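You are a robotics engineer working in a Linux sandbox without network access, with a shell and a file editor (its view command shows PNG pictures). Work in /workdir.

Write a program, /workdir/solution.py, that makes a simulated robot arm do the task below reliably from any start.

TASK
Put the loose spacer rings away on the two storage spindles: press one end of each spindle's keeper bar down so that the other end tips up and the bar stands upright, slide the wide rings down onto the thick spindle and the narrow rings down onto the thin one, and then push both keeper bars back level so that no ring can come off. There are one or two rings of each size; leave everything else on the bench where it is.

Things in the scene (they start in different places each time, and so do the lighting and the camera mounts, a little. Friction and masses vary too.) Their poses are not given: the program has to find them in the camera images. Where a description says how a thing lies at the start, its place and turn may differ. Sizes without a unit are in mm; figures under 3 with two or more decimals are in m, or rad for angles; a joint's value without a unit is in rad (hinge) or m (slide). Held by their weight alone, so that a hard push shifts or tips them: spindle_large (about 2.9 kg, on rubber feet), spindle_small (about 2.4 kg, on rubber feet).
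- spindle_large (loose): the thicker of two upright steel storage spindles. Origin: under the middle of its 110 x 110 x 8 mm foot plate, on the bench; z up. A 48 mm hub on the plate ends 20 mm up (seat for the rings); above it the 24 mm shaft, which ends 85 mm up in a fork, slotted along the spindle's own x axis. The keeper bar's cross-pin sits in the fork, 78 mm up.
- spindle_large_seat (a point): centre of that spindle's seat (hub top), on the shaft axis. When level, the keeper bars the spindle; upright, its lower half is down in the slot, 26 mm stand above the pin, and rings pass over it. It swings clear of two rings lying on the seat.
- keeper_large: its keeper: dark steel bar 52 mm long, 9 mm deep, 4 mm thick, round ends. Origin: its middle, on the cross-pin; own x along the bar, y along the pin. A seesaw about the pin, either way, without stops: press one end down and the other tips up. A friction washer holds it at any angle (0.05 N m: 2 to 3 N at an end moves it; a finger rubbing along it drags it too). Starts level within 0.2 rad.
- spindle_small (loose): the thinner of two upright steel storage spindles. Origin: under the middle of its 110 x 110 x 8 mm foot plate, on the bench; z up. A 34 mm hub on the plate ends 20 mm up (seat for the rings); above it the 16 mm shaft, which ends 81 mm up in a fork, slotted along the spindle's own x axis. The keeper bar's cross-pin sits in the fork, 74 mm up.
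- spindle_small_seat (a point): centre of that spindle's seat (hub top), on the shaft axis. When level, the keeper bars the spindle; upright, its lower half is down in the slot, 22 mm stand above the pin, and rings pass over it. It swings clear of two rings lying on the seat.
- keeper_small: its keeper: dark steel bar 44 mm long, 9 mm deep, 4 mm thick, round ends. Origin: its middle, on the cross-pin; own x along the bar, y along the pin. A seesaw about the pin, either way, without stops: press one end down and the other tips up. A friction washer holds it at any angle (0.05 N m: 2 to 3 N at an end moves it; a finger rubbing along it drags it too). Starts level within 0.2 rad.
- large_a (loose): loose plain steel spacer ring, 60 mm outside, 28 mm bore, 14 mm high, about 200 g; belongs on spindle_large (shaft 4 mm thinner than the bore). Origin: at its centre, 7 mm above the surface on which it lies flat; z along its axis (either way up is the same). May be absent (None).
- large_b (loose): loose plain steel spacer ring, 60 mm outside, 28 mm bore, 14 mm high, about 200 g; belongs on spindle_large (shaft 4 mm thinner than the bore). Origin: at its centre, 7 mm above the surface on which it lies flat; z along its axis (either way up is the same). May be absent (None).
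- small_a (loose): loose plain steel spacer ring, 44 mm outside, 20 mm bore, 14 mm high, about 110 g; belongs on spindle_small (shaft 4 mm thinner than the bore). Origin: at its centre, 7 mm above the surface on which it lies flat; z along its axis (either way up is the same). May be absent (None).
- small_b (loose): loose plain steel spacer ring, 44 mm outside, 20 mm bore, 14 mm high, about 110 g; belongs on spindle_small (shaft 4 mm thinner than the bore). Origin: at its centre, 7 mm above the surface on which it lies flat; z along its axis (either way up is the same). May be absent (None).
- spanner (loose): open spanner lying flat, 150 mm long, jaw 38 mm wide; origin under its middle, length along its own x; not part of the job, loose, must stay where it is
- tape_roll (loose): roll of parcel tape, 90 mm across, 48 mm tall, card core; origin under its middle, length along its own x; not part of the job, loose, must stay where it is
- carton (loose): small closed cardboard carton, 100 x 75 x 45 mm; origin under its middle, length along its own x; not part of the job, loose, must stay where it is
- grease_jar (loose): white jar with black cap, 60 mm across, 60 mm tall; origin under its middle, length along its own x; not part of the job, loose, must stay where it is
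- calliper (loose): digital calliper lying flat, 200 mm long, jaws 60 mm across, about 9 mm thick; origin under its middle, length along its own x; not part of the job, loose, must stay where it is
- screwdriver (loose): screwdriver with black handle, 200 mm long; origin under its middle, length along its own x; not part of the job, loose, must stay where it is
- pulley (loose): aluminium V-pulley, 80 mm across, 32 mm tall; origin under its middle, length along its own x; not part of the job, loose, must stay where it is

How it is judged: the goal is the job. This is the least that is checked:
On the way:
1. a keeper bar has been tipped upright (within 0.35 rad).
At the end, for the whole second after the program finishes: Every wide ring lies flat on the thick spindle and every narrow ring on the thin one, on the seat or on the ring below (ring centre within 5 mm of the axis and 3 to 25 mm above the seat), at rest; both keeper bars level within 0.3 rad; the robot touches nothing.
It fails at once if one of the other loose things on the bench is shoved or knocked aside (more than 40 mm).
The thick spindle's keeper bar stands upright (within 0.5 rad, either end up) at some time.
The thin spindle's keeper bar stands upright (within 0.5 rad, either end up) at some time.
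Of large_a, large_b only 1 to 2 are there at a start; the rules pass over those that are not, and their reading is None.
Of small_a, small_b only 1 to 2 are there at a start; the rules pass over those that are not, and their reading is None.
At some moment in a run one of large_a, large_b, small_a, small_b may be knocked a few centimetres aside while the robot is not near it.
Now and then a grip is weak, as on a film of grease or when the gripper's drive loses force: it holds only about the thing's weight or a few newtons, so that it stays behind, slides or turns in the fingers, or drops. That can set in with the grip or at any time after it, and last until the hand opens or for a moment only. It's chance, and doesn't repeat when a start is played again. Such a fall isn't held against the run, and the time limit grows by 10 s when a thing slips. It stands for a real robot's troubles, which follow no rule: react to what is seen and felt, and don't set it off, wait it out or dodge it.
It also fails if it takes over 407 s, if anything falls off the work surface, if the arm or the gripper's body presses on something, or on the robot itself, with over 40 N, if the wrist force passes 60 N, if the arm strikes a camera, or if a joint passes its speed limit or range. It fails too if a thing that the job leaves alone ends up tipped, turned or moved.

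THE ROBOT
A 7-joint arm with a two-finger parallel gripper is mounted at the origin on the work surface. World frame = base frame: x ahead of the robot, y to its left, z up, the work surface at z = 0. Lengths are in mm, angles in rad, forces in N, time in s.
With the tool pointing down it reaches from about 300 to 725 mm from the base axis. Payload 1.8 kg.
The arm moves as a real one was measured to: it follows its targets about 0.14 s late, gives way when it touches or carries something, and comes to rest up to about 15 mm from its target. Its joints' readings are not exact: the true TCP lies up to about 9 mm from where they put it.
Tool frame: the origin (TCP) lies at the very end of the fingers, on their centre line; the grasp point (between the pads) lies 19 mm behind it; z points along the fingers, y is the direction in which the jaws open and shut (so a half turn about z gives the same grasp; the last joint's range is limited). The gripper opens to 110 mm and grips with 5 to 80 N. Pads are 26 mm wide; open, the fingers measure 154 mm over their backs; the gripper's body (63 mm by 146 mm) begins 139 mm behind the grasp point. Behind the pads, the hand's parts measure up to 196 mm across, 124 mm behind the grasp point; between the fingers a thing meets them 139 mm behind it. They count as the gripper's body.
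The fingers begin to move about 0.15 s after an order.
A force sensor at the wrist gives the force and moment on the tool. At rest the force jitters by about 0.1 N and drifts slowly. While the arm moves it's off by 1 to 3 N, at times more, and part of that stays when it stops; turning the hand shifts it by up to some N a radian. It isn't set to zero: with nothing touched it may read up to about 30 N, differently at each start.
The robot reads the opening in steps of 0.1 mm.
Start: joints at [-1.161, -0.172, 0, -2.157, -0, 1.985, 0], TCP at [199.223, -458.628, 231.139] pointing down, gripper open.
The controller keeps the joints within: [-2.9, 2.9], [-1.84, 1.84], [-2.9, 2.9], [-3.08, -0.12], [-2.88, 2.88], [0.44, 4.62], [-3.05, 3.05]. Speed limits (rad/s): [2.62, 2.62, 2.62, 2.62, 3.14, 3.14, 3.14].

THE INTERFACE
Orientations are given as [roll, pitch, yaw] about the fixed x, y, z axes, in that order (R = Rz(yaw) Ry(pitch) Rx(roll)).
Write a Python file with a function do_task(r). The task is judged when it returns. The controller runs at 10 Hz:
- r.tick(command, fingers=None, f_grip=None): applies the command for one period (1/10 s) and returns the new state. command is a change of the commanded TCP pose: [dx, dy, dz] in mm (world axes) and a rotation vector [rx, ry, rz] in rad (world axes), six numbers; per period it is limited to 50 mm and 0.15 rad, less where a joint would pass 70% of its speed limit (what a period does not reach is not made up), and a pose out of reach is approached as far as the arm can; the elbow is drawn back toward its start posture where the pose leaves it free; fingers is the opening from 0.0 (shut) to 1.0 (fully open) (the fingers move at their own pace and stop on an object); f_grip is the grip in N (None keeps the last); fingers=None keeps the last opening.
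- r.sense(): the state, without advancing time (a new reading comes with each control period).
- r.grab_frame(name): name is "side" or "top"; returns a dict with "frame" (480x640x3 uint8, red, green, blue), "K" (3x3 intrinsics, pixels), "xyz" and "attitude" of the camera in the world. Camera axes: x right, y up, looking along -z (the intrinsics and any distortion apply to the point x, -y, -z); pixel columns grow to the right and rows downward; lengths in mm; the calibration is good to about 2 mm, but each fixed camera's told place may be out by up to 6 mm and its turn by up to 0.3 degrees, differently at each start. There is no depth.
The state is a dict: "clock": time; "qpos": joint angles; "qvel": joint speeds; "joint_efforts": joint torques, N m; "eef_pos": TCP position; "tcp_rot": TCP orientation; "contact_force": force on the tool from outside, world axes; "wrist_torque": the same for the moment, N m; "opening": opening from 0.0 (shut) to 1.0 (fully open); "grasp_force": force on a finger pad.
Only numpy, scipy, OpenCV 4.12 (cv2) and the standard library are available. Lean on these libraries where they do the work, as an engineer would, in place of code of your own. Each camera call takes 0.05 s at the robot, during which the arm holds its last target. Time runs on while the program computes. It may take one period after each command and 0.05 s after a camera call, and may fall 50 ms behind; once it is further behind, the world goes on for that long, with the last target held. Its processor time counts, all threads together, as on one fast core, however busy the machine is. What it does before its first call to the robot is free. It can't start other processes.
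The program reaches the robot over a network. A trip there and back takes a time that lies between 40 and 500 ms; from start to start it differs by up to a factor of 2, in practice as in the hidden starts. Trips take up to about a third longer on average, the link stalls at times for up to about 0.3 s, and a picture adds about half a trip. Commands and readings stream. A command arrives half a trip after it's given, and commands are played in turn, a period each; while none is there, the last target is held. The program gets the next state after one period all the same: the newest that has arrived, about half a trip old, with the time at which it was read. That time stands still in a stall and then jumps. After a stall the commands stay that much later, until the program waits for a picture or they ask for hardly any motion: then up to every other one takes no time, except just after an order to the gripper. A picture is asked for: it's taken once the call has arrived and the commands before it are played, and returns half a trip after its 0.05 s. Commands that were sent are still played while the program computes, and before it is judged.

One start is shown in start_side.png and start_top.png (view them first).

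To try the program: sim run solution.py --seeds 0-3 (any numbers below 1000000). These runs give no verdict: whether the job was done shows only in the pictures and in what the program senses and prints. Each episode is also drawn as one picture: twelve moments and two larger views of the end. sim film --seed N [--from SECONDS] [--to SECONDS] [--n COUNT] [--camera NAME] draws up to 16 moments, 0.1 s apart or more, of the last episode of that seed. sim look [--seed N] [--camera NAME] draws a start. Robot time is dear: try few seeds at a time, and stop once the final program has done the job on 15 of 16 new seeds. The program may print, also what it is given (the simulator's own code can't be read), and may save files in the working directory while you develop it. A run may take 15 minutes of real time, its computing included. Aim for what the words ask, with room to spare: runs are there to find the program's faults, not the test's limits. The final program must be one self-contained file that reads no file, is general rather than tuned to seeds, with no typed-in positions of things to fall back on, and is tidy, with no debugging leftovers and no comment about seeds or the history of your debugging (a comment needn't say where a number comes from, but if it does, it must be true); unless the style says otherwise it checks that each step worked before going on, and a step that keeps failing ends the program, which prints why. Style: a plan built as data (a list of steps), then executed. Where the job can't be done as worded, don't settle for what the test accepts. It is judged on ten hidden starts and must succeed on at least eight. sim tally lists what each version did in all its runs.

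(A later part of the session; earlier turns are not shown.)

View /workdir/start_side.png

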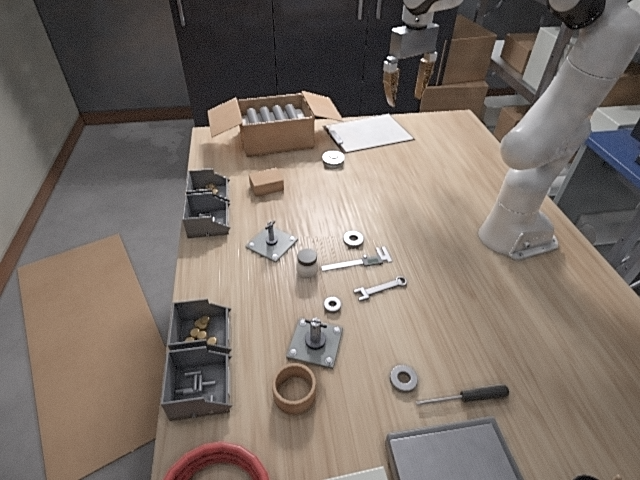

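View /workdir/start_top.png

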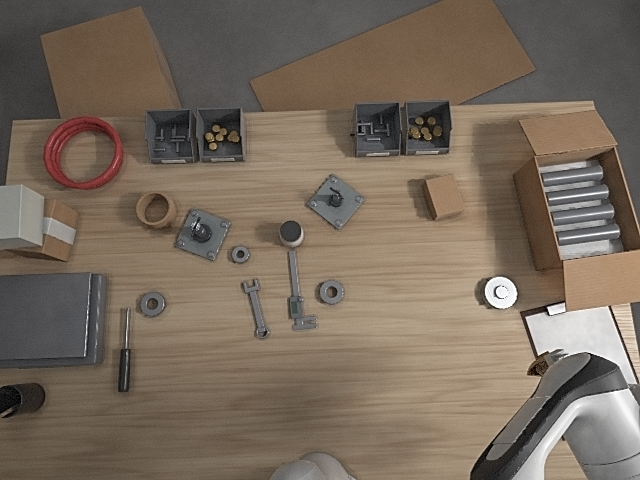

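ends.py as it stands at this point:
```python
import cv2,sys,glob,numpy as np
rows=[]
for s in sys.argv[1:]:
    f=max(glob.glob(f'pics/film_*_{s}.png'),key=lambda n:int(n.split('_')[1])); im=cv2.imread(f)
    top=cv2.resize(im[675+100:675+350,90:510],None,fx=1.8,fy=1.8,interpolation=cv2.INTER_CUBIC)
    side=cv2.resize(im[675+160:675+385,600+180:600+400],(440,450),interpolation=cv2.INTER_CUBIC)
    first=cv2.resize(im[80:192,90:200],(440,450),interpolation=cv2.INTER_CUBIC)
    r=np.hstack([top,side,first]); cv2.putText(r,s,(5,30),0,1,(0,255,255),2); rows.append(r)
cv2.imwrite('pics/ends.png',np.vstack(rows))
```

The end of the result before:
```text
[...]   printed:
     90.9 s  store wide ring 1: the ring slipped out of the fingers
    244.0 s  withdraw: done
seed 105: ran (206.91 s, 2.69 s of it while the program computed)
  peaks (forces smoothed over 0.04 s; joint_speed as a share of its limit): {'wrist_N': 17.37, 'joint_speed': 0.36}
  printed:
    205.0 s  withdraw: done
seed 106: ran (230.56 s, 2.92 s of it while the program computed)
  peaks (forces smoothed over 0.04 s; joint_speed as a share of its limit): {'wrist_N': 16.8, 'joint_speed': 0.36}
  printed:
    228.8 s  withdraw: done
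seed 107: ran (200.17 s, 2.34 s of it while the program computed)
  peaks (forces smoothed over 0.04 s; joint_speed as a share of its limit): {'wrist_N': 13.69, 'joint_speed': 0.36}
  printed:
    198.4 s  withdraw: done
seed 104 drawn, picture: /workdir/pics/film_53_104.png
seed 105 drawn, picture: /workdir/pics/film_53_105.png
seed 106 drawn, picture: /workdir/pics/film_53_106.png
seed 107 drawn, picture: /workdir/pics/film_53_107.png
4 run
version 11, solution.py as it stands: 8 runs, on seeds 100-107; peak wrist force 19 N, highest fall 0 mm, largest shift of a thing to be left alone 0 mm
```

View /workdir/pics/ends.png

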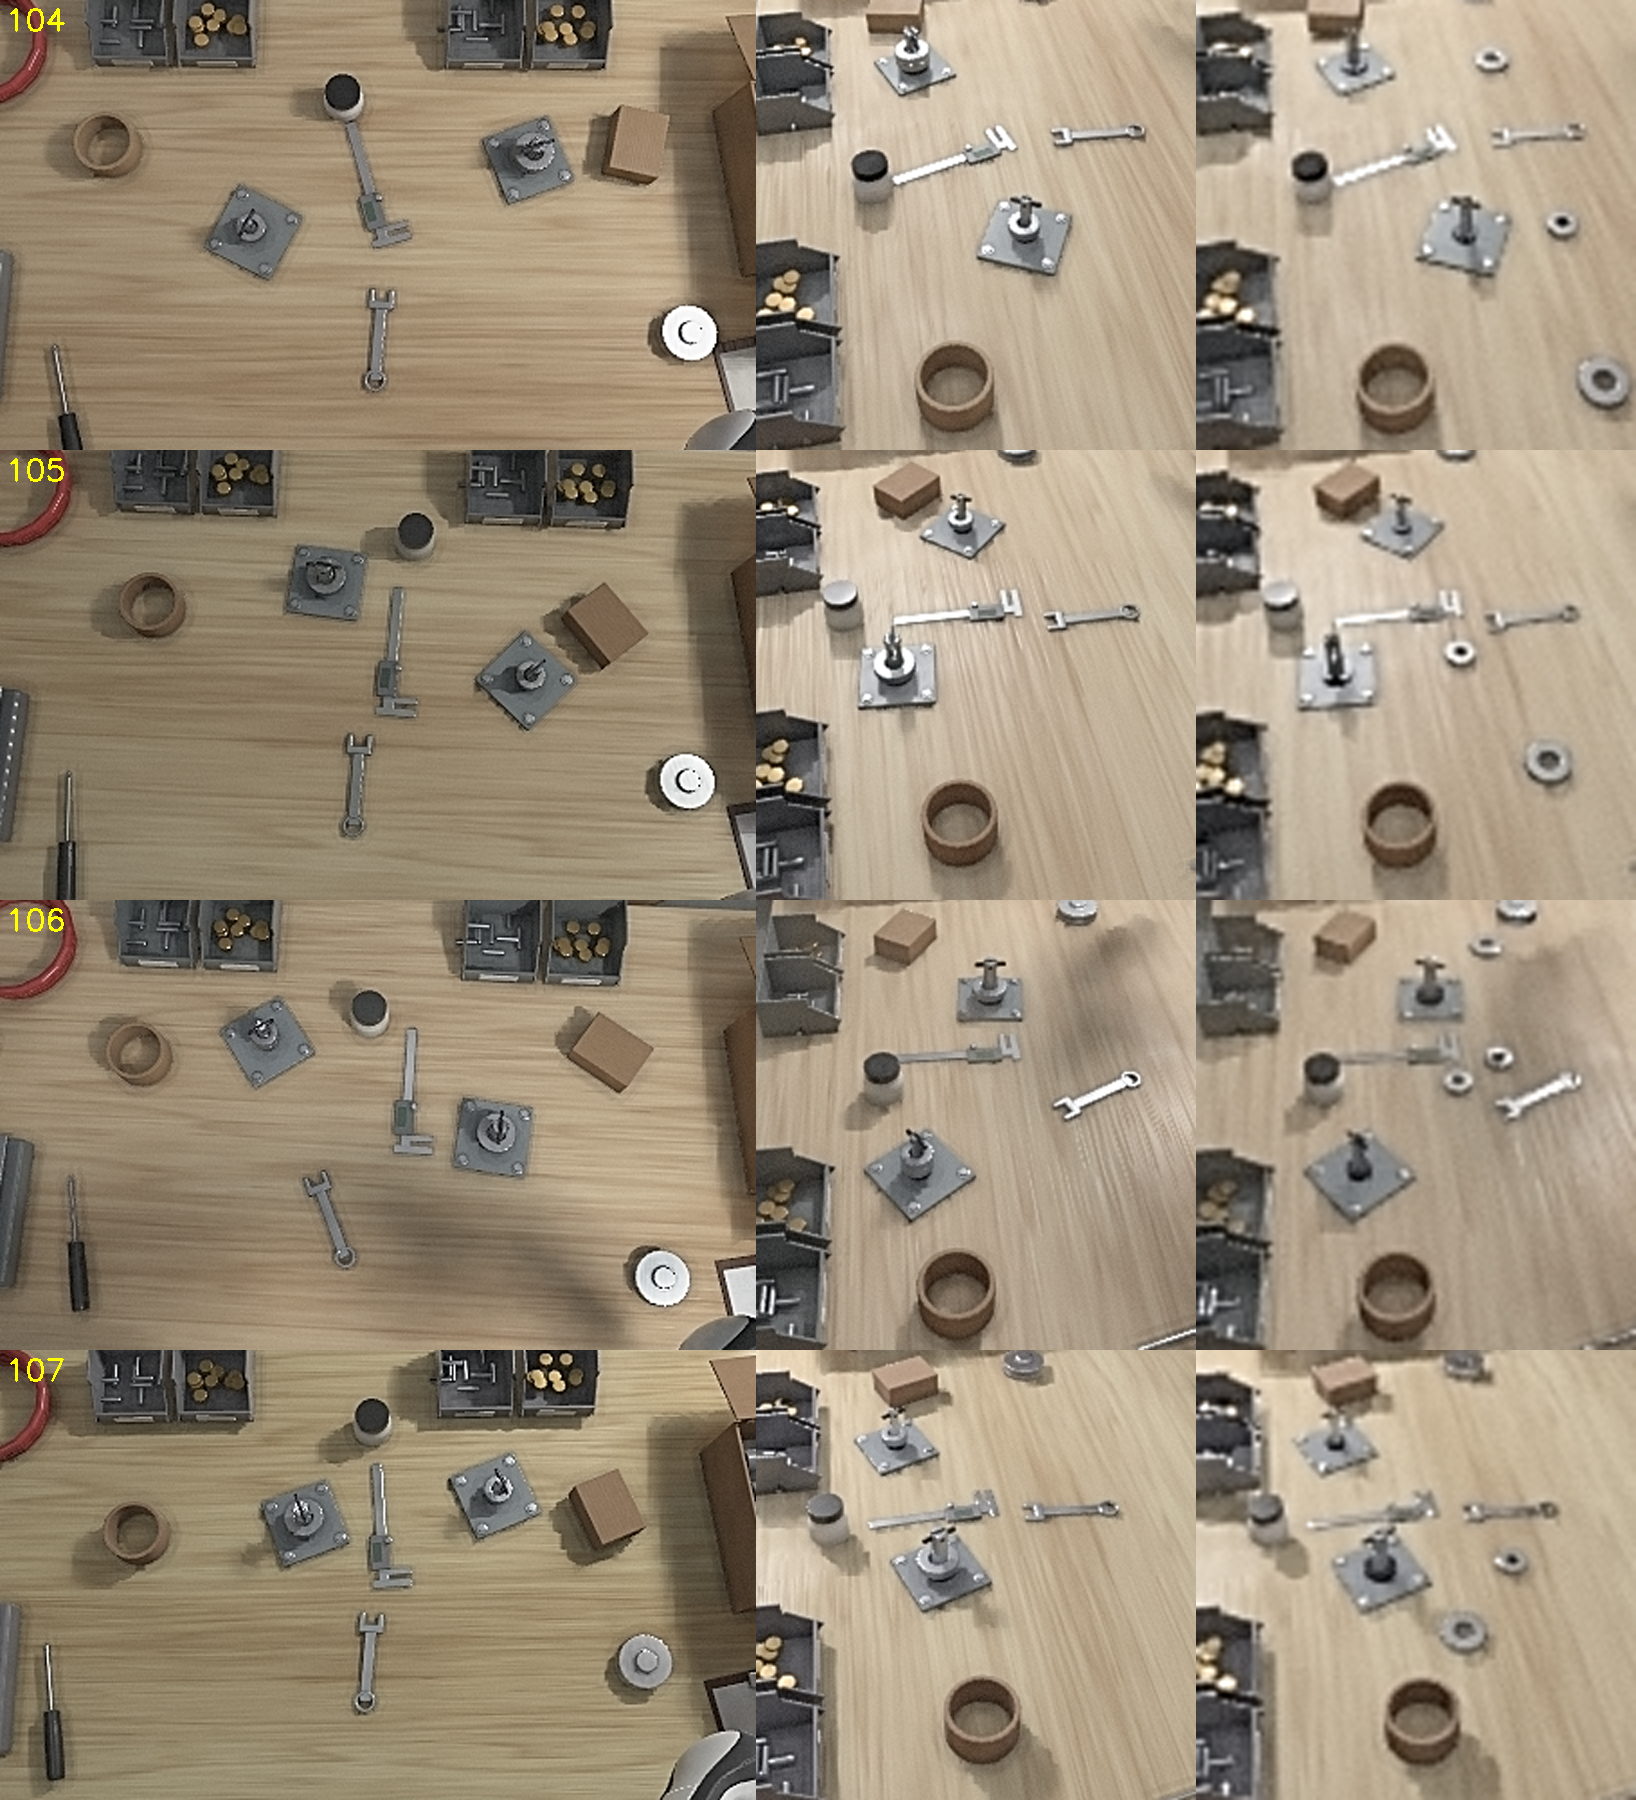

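```bash
cd /workdir && sim run solution.py --seeds 108-111 | grep -v -E "(spindle|keeper|ring) [12]: done|bench: done"; python3 ends.py 108 109 110 111; sim tally | tail -1
```

View /workdir/pics/ends.png

```text
seed 108: ran (241.68 s, 2.75 s of it while the program computed)
  peaks (forces smoothed over 0.04 s; joint_speed as a share of its limit): {'wrist_N': 17.63, 'joint_speed': 0.36}
  printed:
    239.9 s  withdraw: done
seed 109: ran (226.02 s, 3.15 s of it while the program computed)
  peaks (forces smoothed over 0.04 s; joint_speed as a share of its limit): {'wrist_N': 15.86, 'joint_speed': 0.36}
  printed:
    224.4 s  withdraw: done
seed 110: ran (241.55 s, 2.83 s of it while the program computed)
  peaks (forces smoothed over 0.04 s; joint_speed as a share of its limit): {'wrist_N': 14.99, 'joint_speed': 0.36}
  printed:
    239.7 s  withdraw: done
seed 111: ran (194.22 s, 2.68 s of it while the program computed)
  peaks (forces smoothed over 0.04 s; joint_speed as a share of its limit): {'wrist_N': 16.39, 'joint_speed': 0.4}
  printed:
    192.4 s  withdraw: done
seed 108 drawn, picture: /workdir/pics/film_57_108.png
seed 109 drawn, picture: /workdir/pics/film_57_109.png
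seed 110 drawn, picture: /workdir/pics/film_57_110.png
seed 111 drawn, picture: /workdir/pics/film_57_111.png
4 run
version 11, solution.py as it stands: 12 runs, on seeds 100-111; peak wrist force 19 N, highest fall 0 mm, largest shift of a thing to be left alone 0 mm
```

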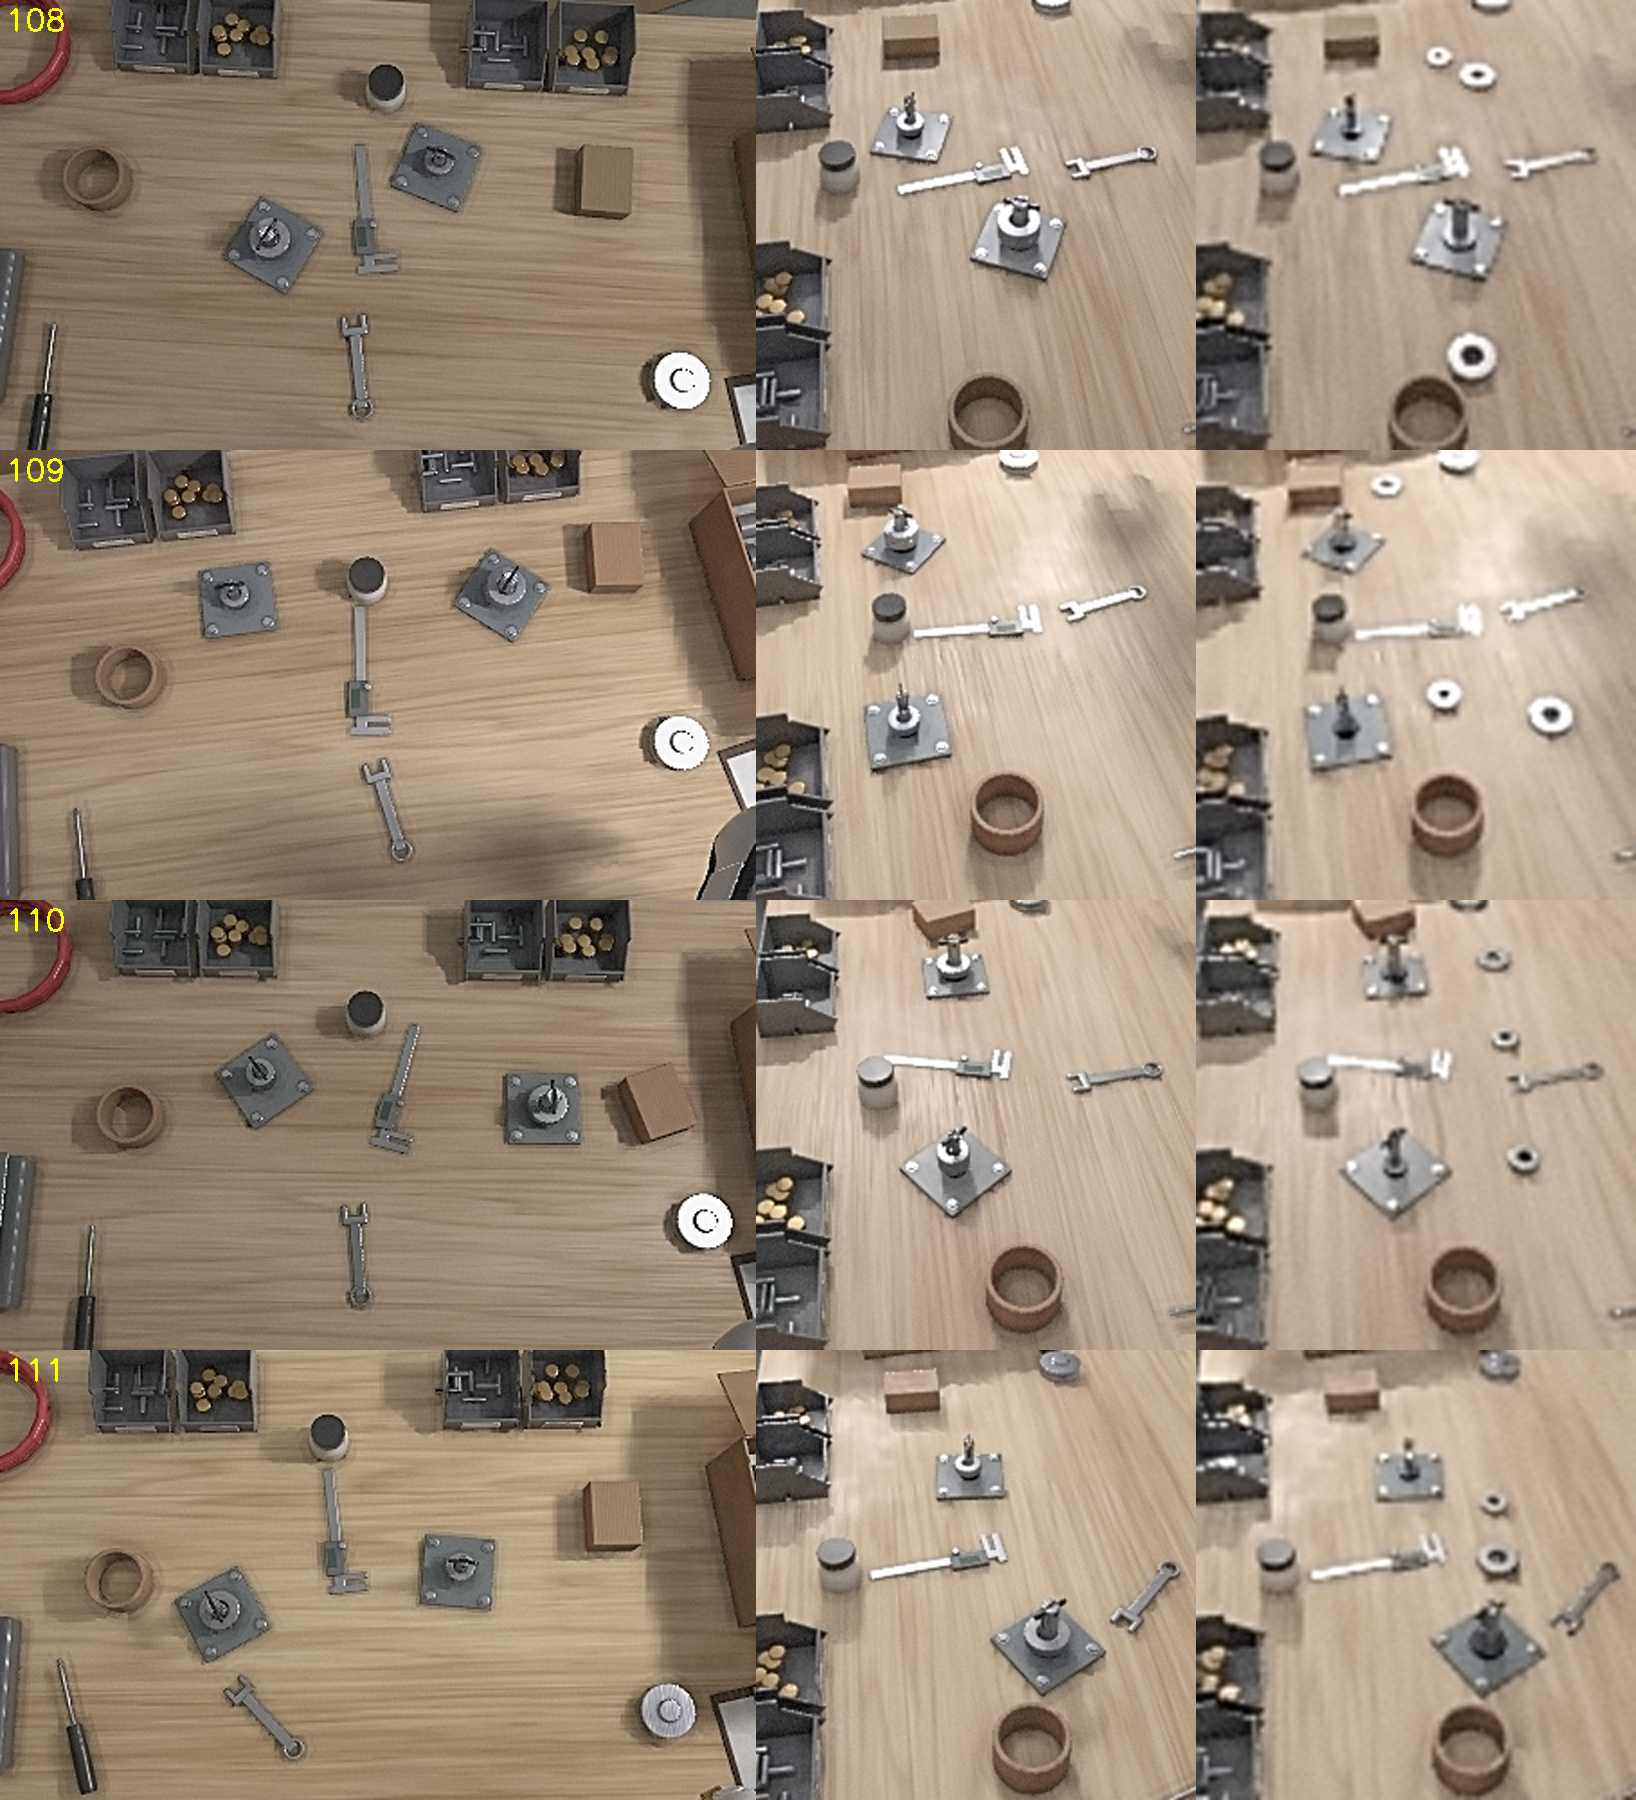

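```bash
cd /workdir && sim run solution.py --seeds 112-115 | grep -v -E "(spindle|keeper|ring) [12]: done|bench: done"; python3 ends.py 112 113 114 115; sim tally
```

View /workdir/pics/ends.png

```text
seed 112: ran (278.11 s, 3.17 s of it while the program computed)
  peaks (forces smoothed over 0.04 s; joint_speed as a share of its limit): {'wrist_N': 15.58, 'joint_speed': 0.34}
  printed:
    276.3 s  withdraw: done
seed 113: ran (272.27 s, 3.89 s of it while the program computed)
  peaks (forces smoothed over 0.04 s; joint_speed as a share of its limit): {'wrist_N': 18.24, 'joint_speed': 0.36}
  printed:
    270.4 s  withdraw: done
seed 114: ran (241.76 s, 2.58 s of it while the program computed)
  peaks (forces smoothed over 0.04 s; joint_speed as a share of its limit): {'wrist_N': 14.64, 'joint_speed': 0.36}
  printed:
    240.0 s  withdraw: done
seed 115: ran (233.47 s, 3.74 s of it while the program computed)
  peaks (forces smoothed over 0.04 s; joint_speed as a share of its limit): {'wrist_N': 12.13, 'joint_speed': 0.36}
  printed:
    231.7 s  withdraw: done
seed 112 drawn, picture: /workdir/pics/film_61_112.png
seed 113 drawn, picture: /workdir/pics/film_61_113.png
seed 114 drawn, picture: /workdir/pics/film_61_114.png
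seed 115 drawn, picture: /workdir/pics/film_61_115.png
4 run
version 1, cap.py: 12 runs, on seeds 0-11; peak wrist force 0 N, highest fall 0 mm, largest shift of a thing to be left alone 0 mm
version 2, exp1.py: 1 runs, on seeds 6; peak wrist force 17 N, highest fall 0 mm, largest shift of a thing to be left alone 0 mm
version 3, exp2.py: 1 runs, on seeds 3; peak wrist force 2 N, highest fall 0 mm, largest shift of a thing to be left alone 0 mm
version 4, dev.py: 20 runs, on seeds 0-6,11-17; peak wrist force 30 N, highest fall 80 mm, largest shift of a thing to be left alone 168 mm
version 5, exp3.py: 1 runs, on seeds 0; peak wrist force 12 N, highest fall 0 mm, largest shift of a thing to be left alone 0 mm
version 6, exp4.py: 1 runs, on seeds 0; peak wrist force 3 N, highest fall 0 mm, largest shift of a thing to be left alone 0 mm
version 7, exp5.py: 1 runs, on seeds 0; peak wrist force 11 N, highest fall 0 mm, largest shift of a thing to be left alone 0 mm
version 8, inj.py: 4 runs, on seeds 7-10; peak wrist force 20 N, highest fall 82 mm, largest shift of a thing to be left alone 31 mm
version 9, aim.py: 2 runs, on seeds 15-16; peak wrist force 16 N, highest fall 0 mm, largest shift of a thing to be left alone 3 mm
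version 10, aim.py: 2 runs, on seeds 18-19; peak wrist force 20 N, highest fall 0 mm, largest shift of a thing to be left alone 0 mm
version 11, solution.py as it stands: 16 runs, on seeds 100-115; peak wrist force 19 N, highest fall 0 mm, largest shift of a thing to be left alone 15 mm
```

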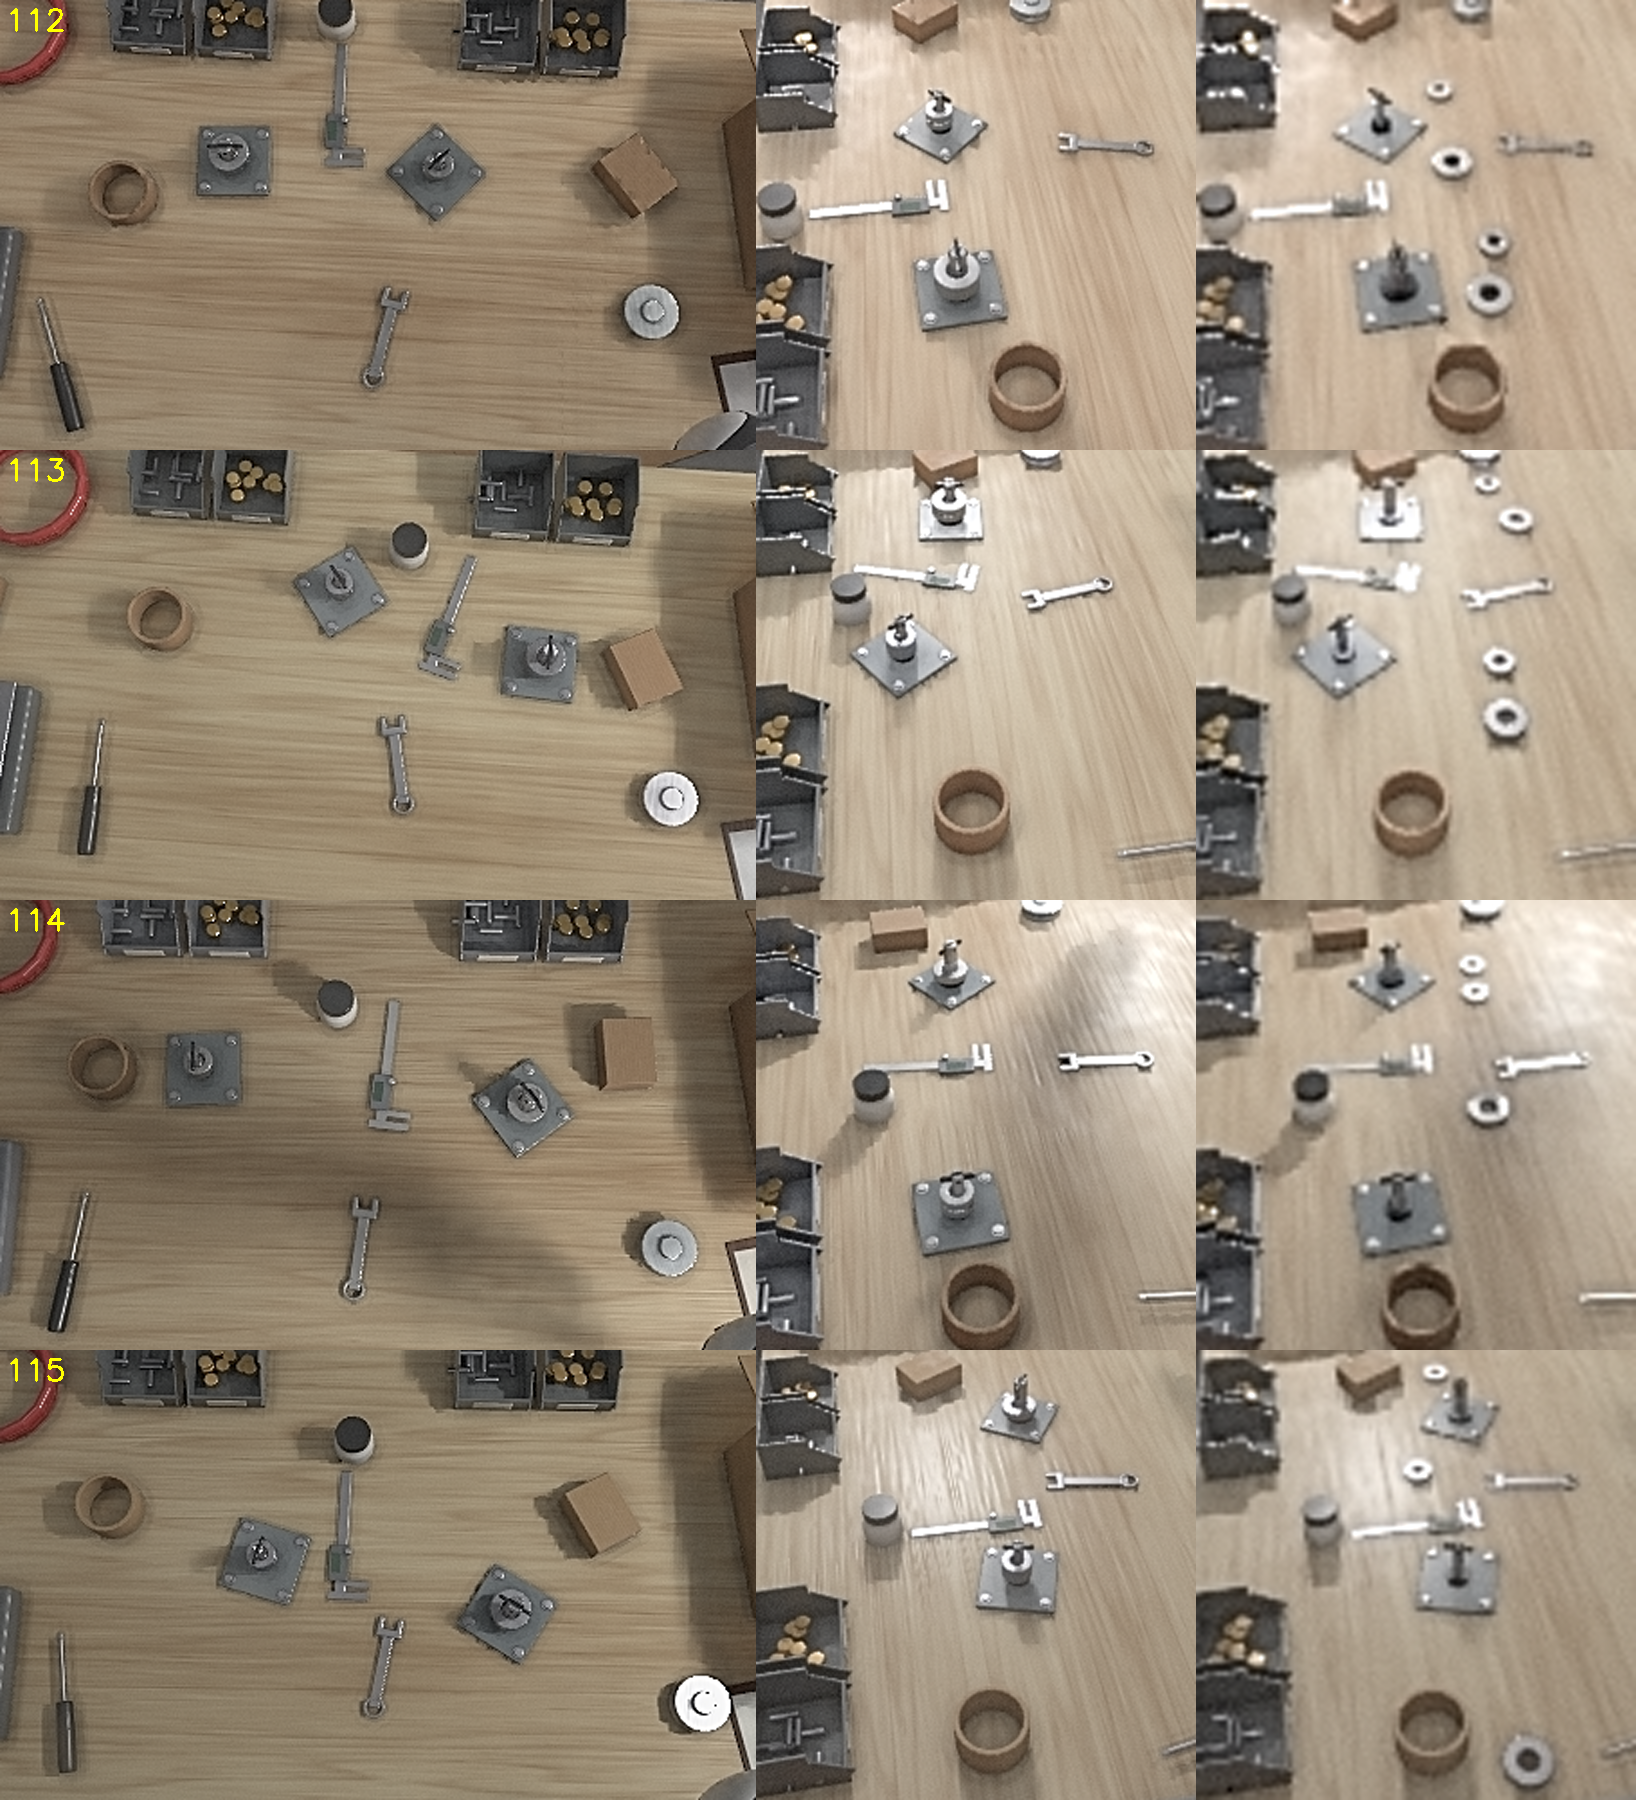

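```bash
cd /workdir && python3 - <<'E'
import cv2,numpy as np
rows=[]
for s in (112,113,114,115):
    im=cv2.imread(f'pics/film_61_{s}.png')
    a=im[0:225,0:300]; b=im[450:675,900:1200]
    d=np.clip(cv2.absdiff(a,b).astype(int)*4,0,255).astype(np.uint8)
    rows.append(cv2.resize(np.hstack([x[60:225,70:270] for x in (a,b,d)]),None,fx=2.7,fy=2.7,interpolation=cv2.INTER_CUBIC))
cv2.imwrite('pics/m.png',np.vstack(rows))
E
```

View /workdir/pics/m.png

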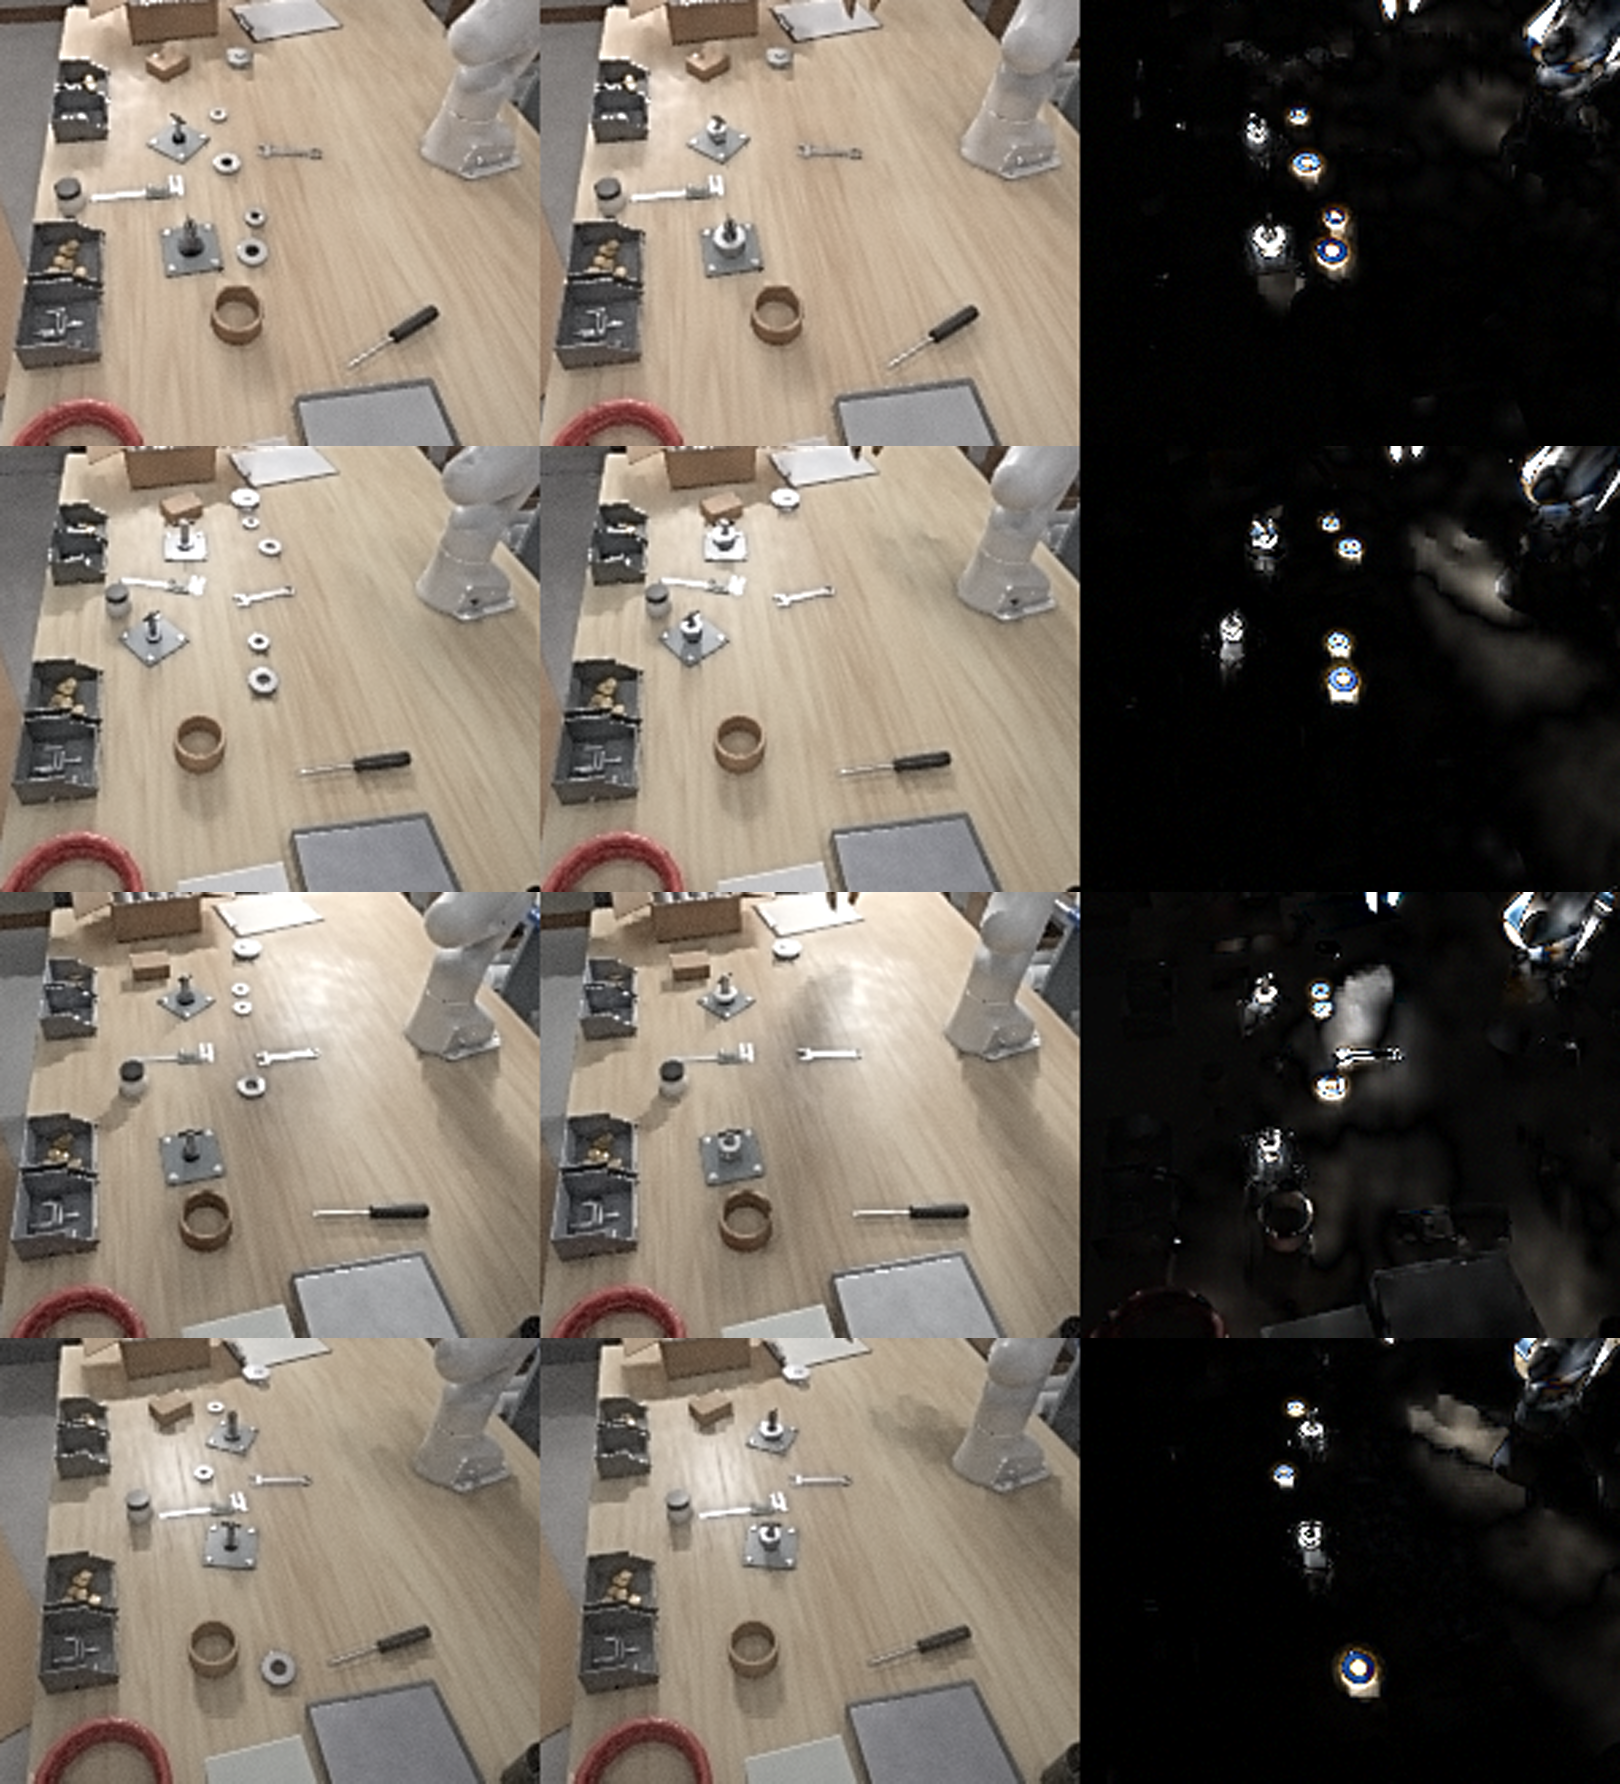

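```bash
cd /workdir && sim film --seed 114 --from 70 --to 100 --n 16 --camera top; sim look --seed 114 --camera top
```

```text
picture: /workdir/pics/part_4_114.png
picture: /workdir/pics/look_3.png
```

View /workdir/pics/part_4_114.png

View /workdir/pics/look_3.png

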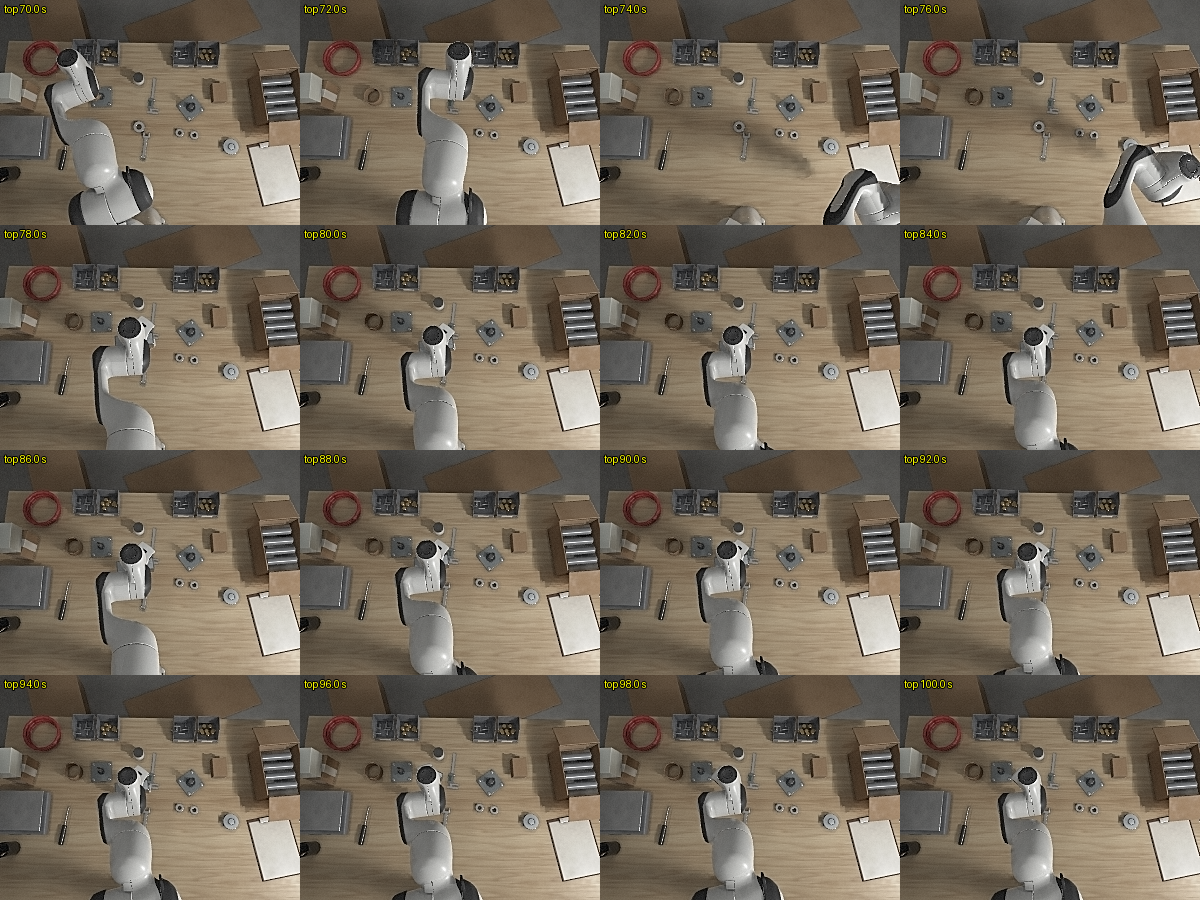

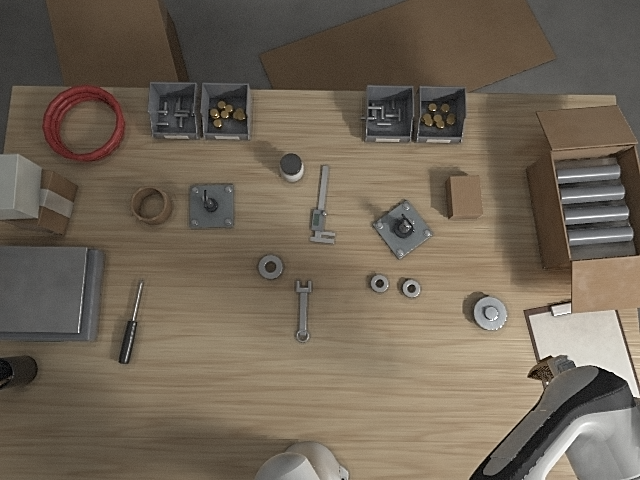

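```bash
cd /workdir && sim film --seed 114 --from 0 --to 75 --n 16 --camera side; sim film --seed 114 --from 75 --to 240 --n 16 --camera side; ls -t pics | head -3
```

```text
picture: /workdir/pics/part_5_114.png
picture: /workdir/pics/part_6_114.png
part_6_114.png
part_5_114.png
look_3.png
```

```bash
cd /workdir && python3 - <<'E'
import cv2,numpy as np
T=[]
for n,t0,dt in (('5',0,5),('6',75,11)):
    im=cv2.imread(f'pics/part_{n}_114.png')
    for k in range(16):
        y,x=k//4*225,k%4*300
        c=cv2.resize(im[y+105:y+145,x+145:x+200],None,fx=4.2,fy=4.2,interpolation=cv2.INTER_CUBIC)
        cv2.line(c,(0,66),(231,66),(0,0,255),1)
        cv2.putText(c,str(t0+k*dt),(3,16),0,.6,(255,0,0),2); T.append(c)
cv2.imwrite('pics/m.png',np.vstack([np.hstack(T[i:i+8]) for i in range(0,32,8)]))
E
```

View /workdir/pics/m.png

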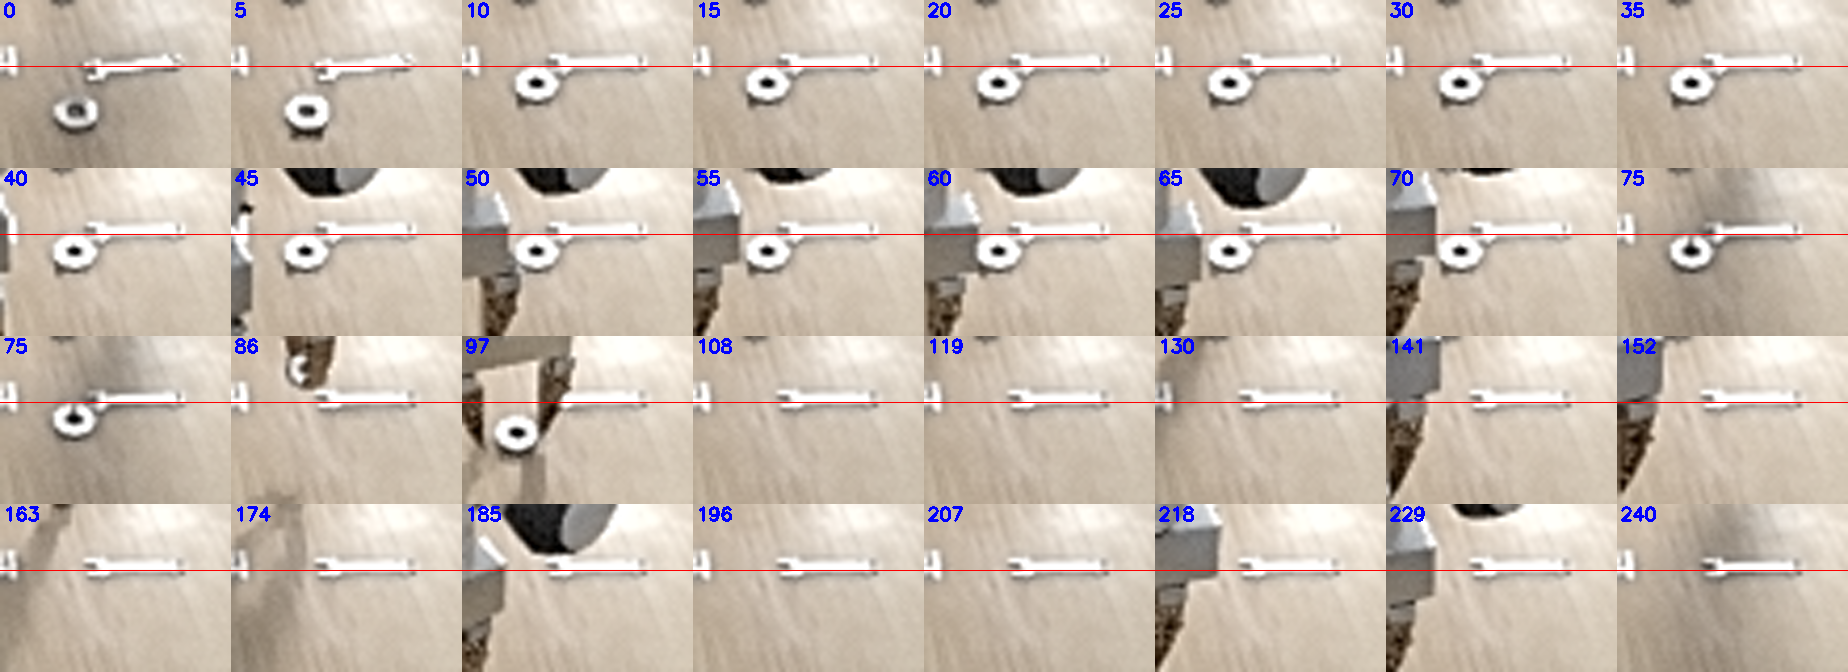

